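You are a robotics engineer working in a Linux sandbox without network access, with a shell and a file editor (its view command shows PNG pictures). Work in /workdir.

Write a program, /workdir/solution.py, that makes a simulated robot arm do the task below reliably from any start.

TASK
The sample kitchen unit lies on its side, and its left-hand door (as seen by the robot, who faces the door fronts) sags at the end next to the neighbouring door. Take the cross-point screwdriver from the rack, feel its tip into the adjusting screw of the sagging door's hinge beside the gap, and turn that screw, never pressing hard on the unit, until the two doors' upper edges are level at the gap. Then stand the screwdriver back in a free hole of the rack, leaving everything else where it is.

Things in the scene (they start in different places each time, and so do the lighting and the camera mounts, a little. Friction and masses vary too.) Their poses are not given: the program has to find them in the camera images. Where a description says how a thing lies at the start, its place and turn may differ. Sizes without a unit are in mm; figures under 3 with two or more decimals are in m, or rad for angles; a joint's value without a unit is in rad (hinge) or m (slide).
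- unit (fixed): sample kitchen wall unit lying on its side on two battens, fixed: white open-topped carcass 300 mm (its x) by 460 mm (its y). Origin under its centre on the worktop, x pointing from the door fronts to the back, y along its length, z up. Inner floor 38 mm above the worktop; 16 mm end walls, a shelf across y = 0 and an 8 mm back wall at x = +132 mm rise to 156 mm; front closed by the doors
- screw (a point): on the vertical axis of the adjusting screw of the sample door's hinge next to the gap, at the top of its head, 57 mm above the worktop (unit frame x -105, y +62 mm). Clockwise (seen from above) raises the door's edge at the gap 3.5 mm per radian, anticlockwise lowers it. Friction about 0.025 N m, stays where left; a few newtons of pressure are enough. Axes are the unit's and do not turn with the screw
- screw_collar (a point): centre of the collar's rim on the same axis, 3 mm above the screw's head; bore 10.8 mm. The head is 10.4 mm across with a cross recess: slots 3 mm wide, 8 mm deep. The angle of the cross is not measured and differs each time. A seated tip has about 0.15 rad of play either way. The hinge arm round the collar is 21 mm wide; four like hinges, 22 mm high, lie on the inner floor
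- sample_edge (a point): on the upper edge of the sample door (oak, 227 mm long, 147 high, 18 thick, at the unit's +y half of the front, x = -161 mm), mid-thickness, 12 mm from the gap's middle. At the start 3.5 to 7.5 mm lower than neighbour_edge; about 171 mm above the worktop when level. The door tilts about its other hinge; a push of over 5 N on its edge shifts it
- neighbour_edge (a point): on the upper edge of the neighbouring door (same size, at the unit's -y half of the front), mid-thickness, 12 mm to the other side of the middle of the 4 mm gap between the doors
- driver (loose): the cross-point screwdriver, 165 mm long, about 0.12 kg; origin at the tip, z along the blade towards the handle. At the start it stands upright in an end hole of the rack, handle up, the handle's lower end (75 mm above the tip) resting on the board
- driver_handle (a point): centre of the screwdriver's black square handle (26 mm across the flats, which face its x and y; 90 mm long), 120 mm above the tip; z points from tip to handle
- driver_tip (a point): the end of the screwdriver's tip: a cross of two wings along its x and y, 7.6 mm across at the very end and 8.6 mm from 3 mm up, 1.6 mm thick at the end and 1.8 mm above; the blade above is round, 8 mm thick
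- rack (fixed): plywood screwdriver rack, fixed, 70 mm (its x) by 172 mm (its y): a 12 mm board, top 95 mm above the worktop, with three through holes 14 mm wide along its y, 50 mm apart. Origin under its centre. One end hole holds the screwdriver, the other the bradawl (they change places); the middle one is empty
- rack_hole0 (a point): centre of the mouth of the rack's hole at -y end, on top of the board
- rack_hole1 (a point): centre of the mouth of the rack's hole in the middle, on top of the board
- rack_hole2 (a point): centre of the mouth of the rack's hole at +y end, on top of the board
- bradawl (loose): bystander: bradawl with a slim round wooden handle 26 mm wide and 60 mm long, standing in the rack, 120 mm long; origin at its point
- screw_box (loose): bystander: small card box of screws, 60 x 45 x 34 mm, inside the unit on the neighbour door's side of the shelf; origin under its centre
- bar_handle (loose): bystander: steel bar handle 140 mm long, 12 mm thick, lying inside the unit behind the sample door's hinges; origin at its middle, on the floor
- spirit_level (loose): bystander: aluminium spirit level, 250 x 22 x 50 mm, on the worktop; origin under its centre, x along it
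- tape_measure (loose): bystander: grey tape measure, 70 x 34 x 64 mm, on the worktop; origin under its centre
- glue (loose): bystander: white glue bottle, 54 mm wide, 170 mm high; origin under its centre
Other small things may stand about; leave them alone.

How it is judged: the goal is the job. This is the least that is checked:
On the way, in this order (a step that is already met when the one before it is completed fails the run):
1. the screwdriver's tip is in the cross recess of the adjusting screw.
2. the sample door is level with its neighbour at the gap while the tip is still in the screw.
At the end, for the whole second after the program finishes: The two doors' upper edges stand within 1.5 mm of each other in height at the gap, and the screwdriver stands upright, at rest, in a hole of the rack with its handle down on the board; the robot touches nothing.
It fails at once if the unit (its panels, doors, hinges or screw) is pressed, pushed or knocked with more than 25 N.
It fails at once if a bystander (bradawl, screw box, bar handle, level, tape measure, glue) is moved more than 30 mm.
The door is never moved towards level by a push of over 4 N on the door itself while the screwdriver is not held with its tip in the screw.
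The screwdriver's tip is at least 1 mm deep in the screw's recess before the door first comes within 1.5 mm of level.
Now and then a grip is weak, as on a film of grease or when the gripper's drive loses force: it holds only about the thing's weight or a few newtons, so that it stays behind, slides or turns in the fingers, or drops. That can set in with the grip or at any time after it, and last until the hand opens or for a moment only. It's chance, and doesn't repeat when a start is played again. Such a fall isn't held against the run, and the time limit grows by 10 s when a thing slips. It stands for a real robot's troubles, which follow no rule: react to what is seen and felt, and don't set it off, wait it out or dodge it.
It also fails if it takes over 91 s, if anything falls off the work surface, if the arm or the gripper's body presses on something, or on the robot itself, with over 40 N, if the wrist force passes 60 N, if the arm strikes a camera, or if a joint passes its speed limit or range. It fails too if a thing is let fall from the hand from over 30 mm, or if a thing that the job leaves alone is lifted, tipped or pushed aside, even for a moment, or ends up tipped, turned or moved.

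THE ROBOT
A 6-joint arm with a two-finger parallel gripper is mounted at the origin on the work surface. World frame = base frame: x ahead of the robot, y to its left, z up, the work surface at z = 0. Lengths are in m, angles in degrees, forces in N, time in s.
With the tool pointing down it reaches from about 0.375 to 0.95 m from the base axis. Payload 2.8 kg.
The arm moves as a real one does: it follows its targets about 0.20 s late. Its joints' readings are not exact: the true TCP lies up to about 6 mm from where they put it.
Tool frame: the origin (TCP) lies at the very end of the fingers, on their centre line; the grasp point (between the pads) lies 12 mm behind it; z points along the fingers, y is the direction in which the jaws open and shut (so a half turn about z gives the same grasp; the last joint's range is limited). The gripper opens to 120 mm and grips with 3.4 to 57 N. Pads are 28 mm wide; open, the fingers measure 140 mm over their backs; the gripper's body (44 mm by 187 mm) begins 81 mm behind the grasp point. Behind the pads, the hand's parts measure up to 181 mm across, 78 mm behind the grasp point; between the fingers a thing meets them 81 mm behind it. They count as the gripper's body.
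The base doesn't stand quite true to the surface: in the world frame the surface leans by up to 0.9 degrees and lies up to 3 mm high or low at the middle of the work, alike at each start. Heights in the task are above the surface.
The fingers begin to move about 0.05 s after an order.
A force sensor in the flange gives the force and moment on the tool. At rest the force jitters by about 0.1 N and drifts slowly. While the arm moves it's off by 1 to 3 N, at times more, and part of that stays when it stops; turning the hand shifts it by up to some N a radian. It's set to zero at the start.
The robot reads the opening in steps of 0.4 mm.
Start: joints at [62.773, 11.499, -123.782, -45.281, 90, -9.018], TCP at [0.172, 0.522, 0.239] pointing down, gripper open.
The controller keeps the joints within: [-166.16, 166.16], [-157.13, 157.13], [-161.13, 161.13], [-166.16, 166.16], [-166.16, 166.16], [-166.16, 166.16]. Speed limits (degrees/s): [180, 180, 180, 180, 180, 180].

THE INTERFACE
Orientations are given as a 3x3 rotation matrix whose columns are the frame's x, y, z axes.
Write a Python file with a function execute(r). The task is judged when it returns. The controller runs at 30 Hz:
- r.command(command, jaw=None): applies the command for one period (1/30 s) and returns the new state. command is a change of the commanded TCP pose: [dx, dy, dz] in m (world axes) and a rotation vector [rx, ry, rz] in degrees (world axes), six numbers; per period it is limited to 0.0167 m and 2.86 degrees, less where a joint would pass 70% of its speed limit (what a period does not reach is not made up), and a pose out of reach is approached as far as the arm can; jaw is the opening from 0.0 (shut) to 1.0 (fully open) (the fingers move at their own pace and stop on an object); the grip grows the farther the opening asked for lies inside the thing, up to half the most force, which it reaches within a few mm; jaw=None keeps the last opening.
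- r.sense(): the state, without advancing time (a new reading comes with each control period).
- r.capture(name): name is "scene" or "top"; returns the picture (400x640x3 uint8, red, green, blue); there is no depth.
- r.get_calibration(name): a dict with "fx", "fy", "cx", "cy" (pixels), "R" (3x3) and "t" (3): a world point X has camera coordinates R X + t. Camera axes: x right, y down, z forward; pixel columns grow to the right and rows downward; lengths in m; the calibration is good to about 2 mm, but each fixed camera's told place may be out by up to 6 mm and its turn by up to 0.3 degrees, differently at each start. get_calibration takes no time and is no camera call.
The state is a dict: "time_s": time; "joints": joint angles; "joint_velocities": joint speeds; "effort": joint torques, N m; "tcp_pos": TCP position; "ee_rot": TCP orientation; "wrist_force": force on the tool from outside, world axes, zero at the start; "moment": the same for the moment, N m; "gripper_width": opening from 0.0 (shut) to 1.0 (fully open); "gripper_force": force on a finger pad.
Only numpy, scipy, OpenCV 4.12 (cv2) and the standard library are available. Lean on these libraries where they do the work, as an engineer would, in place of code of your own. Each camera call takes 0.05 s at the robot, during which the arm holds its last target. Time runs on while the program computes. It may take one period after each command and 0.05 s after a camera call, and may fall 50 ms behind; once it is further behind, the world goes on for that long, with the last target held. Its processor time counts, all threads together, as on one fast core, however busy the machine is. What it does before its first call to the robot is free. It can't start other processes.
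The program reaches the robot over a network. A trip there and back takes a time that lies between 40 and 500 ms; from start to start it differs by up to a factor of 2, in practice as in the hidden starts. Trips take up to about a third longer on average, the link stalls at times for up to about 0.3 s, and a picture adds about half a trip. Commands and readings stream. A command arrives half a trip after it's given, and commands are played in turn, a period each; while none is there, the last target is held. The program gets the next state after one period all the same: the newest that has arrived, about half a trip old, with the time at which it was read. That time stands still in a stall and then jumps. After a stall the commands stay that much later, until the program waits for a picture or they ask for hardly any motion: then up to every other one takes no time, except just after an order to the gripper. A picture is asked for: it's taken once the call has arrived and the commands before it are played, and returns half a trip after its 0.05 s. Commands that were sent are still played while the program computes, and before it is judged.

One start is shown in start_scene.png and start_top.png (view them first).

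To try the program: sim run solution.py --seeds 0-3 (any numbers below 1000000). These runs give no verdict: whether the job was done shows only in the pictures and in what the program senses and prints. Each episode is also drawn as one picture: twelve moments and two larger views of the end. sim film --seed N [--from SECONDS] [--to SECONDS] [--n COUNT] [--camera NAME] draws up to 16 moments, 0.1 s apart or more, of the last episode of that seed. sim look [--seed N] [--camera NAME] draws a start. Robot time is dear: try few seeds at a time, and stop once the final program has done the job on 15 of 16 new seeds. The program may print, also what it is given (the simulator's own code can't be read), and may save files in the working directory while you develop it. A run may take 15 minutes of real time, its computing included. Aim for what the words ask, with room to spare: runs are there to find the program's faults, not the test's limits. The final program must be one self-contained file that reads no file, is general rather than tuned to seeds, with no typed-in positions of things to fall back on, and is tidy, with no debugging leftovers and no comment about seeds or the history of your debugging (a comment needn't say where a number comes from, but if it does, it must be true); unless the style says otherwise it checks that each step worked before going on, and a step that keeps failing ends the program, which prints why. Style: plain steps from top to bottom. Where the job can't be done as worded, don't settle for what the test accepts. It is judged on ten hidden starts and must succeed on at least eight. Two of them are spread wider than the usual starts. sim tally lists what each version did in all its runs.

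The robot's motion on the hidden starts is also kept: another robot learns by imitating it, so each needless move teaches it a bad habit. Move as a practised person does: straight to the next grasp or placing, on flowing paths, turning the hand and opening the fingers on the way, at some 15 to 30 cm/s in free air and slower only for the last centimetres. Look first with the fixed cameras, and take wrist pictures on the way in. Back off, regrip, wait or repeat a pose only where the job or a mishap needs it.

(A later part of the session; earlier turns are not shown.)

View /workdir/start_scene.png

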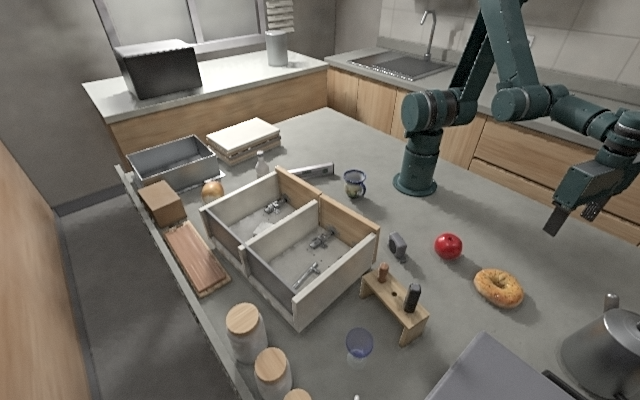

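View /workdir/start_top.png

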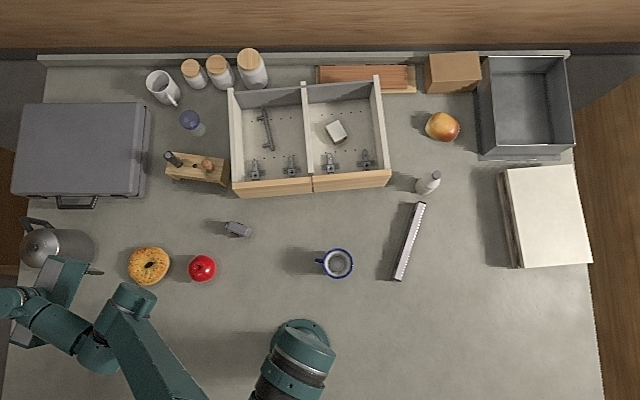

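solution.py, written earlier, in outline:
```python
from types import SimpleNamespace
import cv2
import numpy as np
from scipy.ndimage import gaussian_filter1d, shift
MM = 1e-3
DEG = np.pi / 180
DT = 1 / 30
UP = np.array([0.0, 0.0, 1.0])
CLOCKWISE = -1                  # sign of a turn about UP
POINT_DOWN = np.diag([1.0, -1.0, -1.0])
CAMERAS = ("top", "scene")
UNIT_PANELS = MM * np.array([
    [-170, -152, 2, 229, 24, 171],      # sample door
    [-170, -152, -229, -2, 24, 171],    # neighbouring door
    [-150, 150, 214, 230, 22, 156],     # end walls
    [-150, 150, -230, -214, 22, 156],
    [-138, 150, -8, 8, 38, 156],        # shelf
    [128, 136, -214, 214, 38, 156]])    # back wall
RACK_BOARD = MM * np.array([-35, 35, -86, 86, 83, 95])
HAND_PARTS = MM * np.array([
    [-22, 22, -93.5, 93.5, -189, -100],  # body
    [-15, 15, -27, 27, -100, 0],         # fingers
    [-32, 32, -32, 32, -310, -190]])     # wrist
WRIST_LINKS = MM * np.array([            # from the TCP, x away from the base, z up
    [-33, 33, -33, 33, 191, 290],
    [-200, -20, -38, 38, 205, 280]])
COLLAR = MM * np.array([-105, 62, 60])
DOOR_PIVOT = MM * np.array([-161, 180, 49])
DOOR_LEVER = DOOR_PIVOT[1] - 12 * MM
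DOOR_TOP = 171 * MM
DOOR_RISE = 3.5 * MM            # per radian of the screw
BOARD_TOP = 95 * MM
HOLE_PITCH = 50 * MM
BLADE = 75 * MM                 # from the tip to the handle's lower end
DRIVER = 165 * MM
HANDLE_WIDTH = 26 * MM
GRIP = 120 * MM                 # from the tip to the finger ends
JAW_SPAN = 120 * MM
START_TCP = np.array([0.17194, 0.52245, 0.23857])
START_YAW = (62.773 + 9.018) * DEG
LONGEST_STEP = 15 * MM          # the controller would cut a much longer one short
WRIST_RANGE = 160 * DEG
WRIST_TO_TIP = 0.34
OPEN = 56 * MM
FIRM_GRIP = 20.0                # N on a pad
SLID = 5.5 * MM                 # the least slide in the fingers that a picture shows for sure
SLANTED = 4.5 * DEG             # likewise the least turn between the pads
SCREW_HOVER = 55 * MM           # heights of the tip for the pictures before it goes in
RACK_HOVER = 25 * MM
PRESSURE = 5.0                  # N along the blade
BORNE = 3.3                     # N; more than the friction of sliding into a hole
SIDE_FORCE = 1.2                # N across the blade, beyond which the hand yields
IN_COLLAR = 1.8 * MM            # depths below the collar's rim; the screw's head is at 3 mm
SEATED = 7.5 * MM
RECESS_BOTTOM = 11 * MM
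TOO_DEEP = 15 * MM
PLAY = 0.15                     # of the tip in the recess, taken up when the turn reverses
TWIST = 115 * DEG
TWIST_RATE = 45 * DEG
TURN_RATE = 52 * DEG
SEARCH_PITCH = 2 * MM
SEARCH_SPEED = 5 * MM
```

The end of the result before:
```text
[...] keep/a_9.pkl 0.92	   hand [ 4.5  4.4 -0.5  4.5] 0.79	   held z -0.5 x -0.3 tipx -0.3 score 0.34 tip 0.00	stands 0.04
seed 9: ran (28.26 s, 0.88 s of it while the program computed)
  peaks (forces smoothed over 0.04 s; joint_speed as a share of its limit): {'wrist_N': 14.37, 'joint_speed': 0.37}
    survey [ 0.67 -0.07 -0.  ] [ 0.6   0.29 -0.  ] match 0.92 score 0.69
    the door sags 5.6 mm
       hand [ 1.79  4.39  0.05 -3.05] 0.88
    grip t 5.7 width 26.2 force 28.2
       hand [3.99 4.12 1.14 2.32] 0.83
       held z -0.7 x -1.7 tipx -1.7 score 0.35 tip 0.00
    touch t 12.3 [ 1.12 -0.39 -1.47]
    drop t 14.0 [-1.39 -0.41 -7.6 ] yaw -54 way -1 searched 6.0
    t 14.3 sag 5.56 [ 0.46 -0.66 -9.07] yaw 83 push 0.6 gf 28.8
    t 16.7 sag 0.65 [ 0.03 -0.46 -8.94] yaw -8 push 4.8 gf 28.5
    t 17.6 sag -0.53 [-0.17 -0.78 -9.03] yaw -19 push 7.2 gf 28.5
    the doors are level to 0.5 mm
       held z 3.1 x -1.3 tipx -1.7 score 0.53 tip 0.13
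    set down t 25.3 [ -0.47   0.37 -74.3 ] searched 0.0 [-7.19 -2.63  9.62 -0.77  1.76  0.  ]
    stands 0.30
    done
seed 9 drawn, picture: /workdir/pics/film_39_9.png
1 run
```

```bash
cd /workdir; cat > t18.py <<'E'
import solution as S; from solution import *; import pickle,sys
S.print=lambda *a:None
T=[];E=[]
for f in sys.argv[1:]:
  d=pickle.load(open(f,'rb')); q=d['pics'][0]; im=lambda q:[q['top'],q['scene']]; w=survey(im(q),d['cals']); s0=measure_sag(q['scene'],w,.0055); q=d['pics'][2]; e=reading_error(im(q),w,q['s'])
  q=[q for q in d['pics'] if q['tag']=='level_door'][-1]; h=Frame(q['s']['ee_rot'],q['s']['tcp_pos']+e); a=measure_sag(q['scene'],w,.001,h); b=measure_sag(d['pics'][-1]['scene'],w,0,Frame(np.eye(3),np.ones(3)*5)); c=measure_sag(d['pics'][-1]['scene'],w,0)
  print(f,'start %.2f in-place %.2f after(fixed) %.2f after(free) %.2f'%(s0*1e3,a*1e3,b*1e3,c*1e3)); E.append([a,b,c])
  yy,zz=np.meshgrid(np.arange(-.24,.24,.0005),np.arange(.2,.14,-.0003)); cam=w.cameras[1]; t=sample(q['scene'],cam.pixels(w.unit(grid(-.152,yy,zz))))[...,::-1].copy()
  t[:8,hidden(h.local(w.unit(grid(-.152,yy[0],DOOR_TOP))),h.local(cam.eye),HAND_PARTS+np.tile([-12,12],3)*MM)]=(0,0,255); T.append(t)
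E=np.array(E)*1e3; print('in-place minus free',(E[:,0]-E[:,2]).mean(),(E[:,0]-E[:,2]).std(),'worst final',abs(E[:,2]).max())
T+=[T[0]*0]*(len(T)%2); cv2.imwrite('pics/h.png',np.hstack([np.vstack(T[::2]),np.vstack(T[1::2])]))
E
python3 t18.py keep/a_{1,2,3,4,5,6,7,8,10,11,12}.pkl keep/b_9.pkl
```

View /workdir/pics/h.png

View /workdir/pics/film_39_9.png

```text
Traceback (most recent call last):
  File "/workdir/t18.py", line 6, in <module>
    q=[q for q in d['pics'] if q['tag']=='level_door'][-1]; h=Frame(q['s']['ee_rot'],q['s']['tcp_pos']+e); a=measure_sag(q['scene'],w,.001,h); b=measure_sag(d['pics'][-1]['scene'],w,0,Frame(np.eye(3),np.ones(3)*5)); c=measure_sag(d['pics'][-1]['scene'],w,0)
                                                                                                                                                                                                                          ~~~~~~~~~~~^^^^^^^^^^^^^^^^^^^^^^^^^^^^
  File "/workdir/solution.py", line 468, in measure_sag
    line[free] += step
numpy._core._exceptions._UFuncOutputCastingError: Cannot cast ufunc 'add' output from dtype('float64') to dtype('int64') with casting rule 'same_kind'
```

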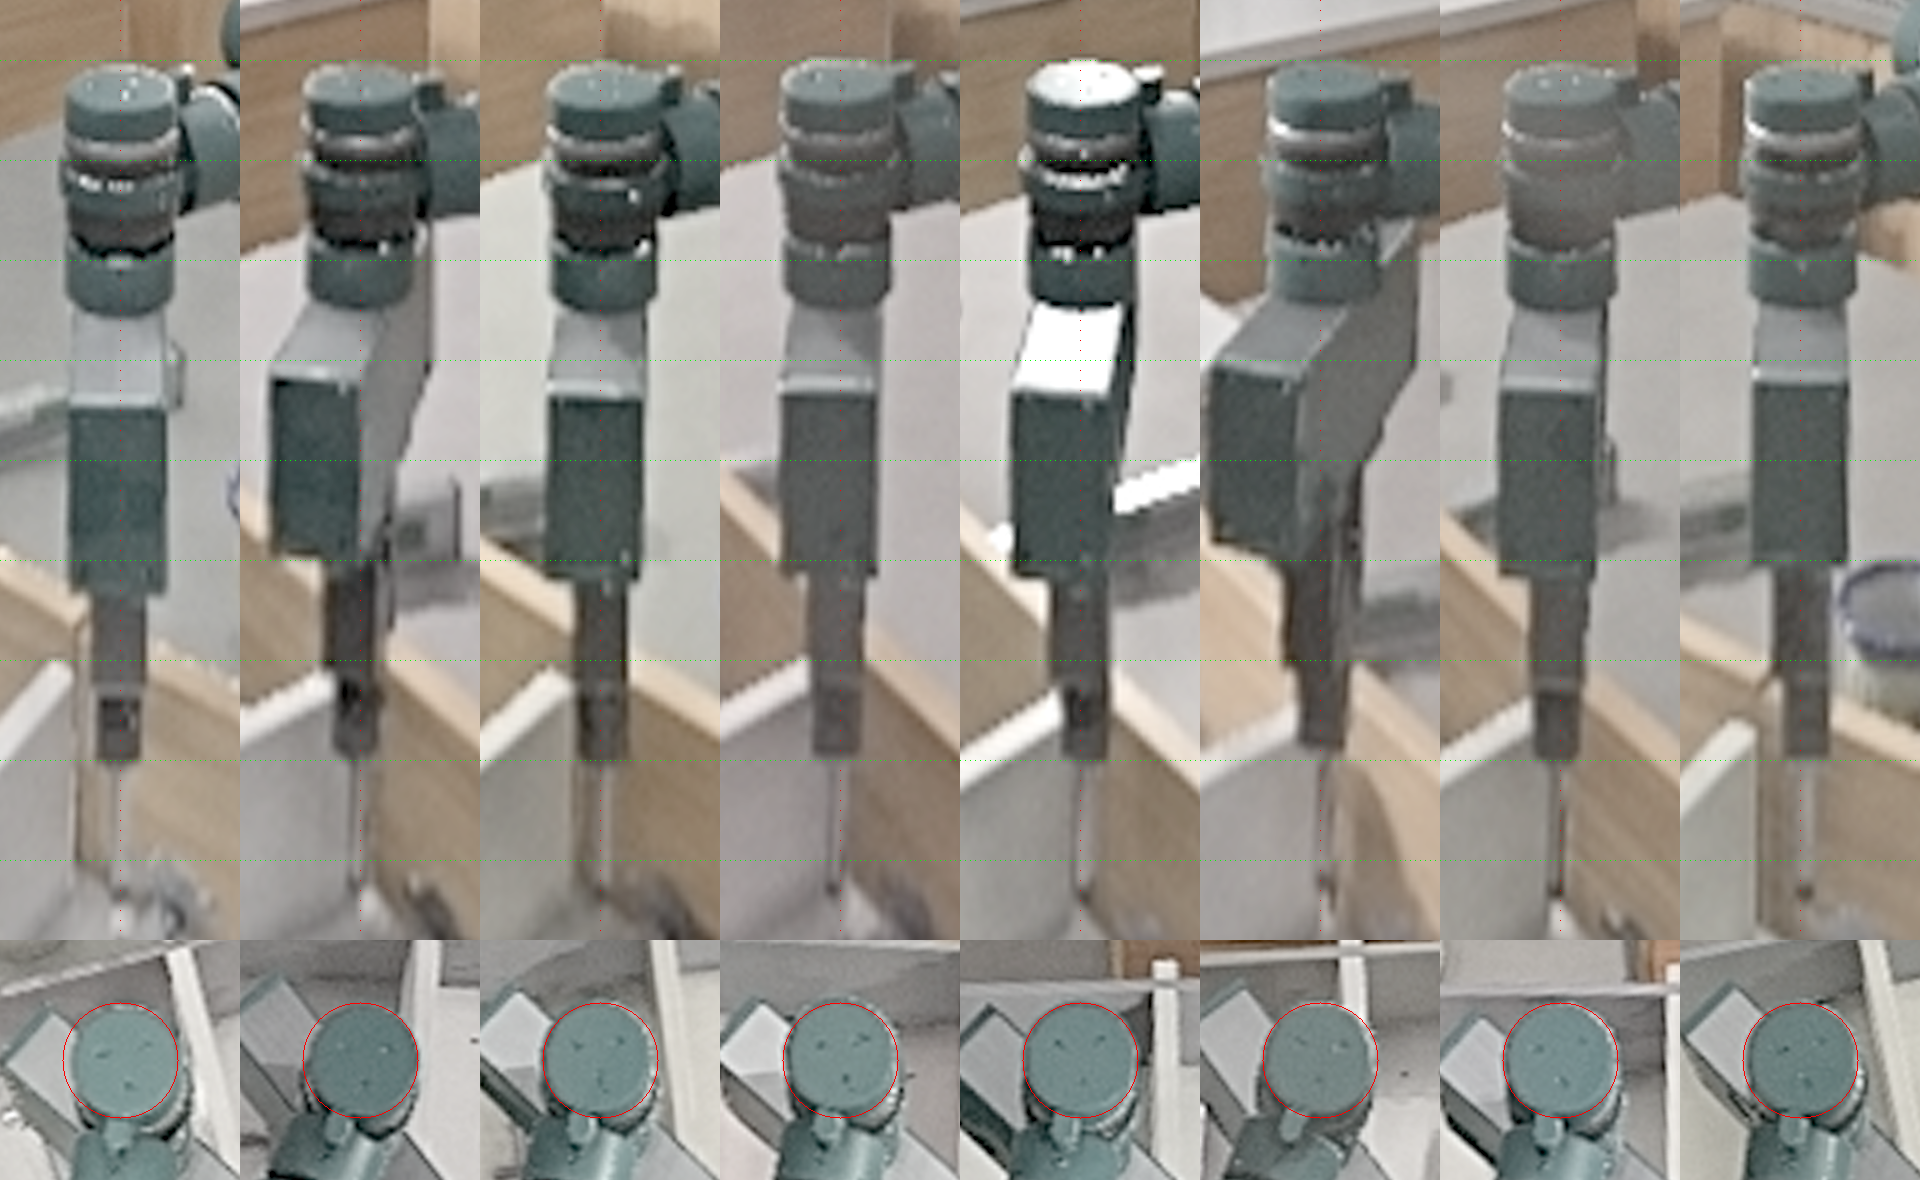

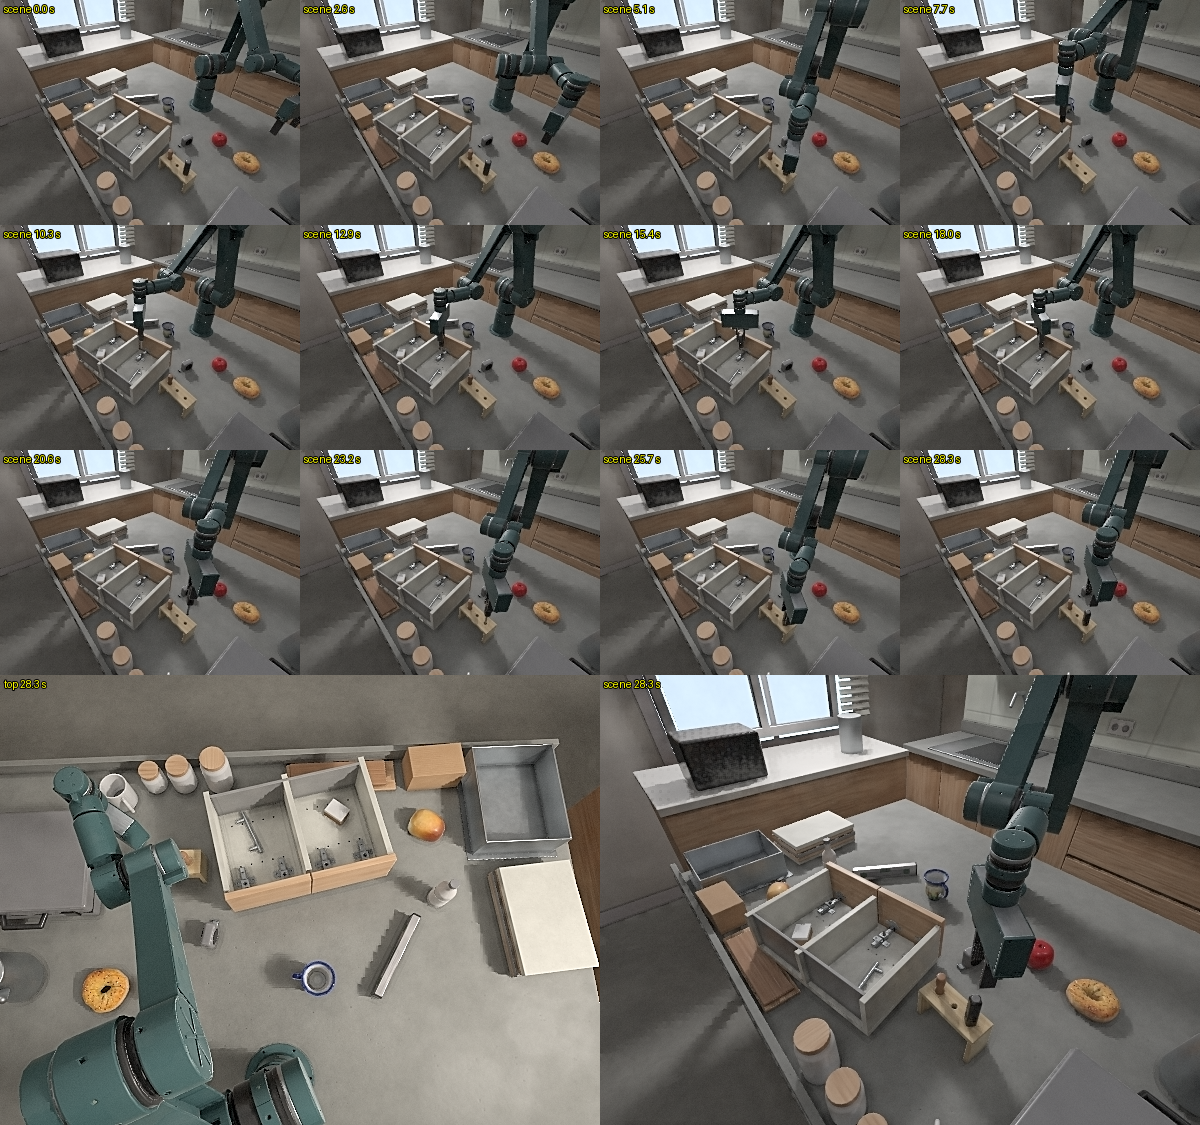

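```bash
cd /workdir; sed -i "s/\['scene'\],w,0)/['scene'],w,0.)/" t18.py; python3 t18.py keep/a_{1,2,3,4,5,6,7,8,10,11,12}.pkl keep/b_9.pkl
```

View /workdir/pics/h.png

```text
keep/a_1.pkl start 5.65 in-place 0.43 after(fixed) 0.74 after(free) 0.53
keep/a_2.pkl start 5.63 in-place -0.37 after(fixed) -0.50 after(free) -0.53
keep/a_3.pkl start 6.50 in-place -0.50 after(fixed) -0.01 after(free) -0.20
keep/a_4.pkl start 4.75 in-place 0.16 after(fixed) 0.49 after(free) 0.39
keep/a_5.pkl start 6.82 in-place 0.33 after(fixed) 0.12 after(free) -0.04
keep/a_6.pkl start 3.67 in-place 0.25 after(fixed) 0.77 after(free) 0.58
keep/a_7.pkl start 5.75 in-place -0.33 after(fixed) 0.34 after(free) 0.18
keep/a_8.pkl start 4.42 in-place -0.22 after(fixed) 0.12 after(free) 0.09
keep/a_10.pkl start 5.15 in-place -0.04 after(fixed) -0.39 after(free) -0.52
keep/a_11.pkl start 6.52 in-place -0.21 after(fixed) -0.47 after(free) -0.40
keep/a_12.pkl start 5.27 in-place 0.19 after(fixed) -1.73 after(free) -1.51
keep/b_9.pkl start 5.61 in-place -0.53 after(fixed) -0.63 after(free) -0.59
in-place minus free 0.09824562132851851 0.5644963399171075 worst final 1.5085539912804304
```

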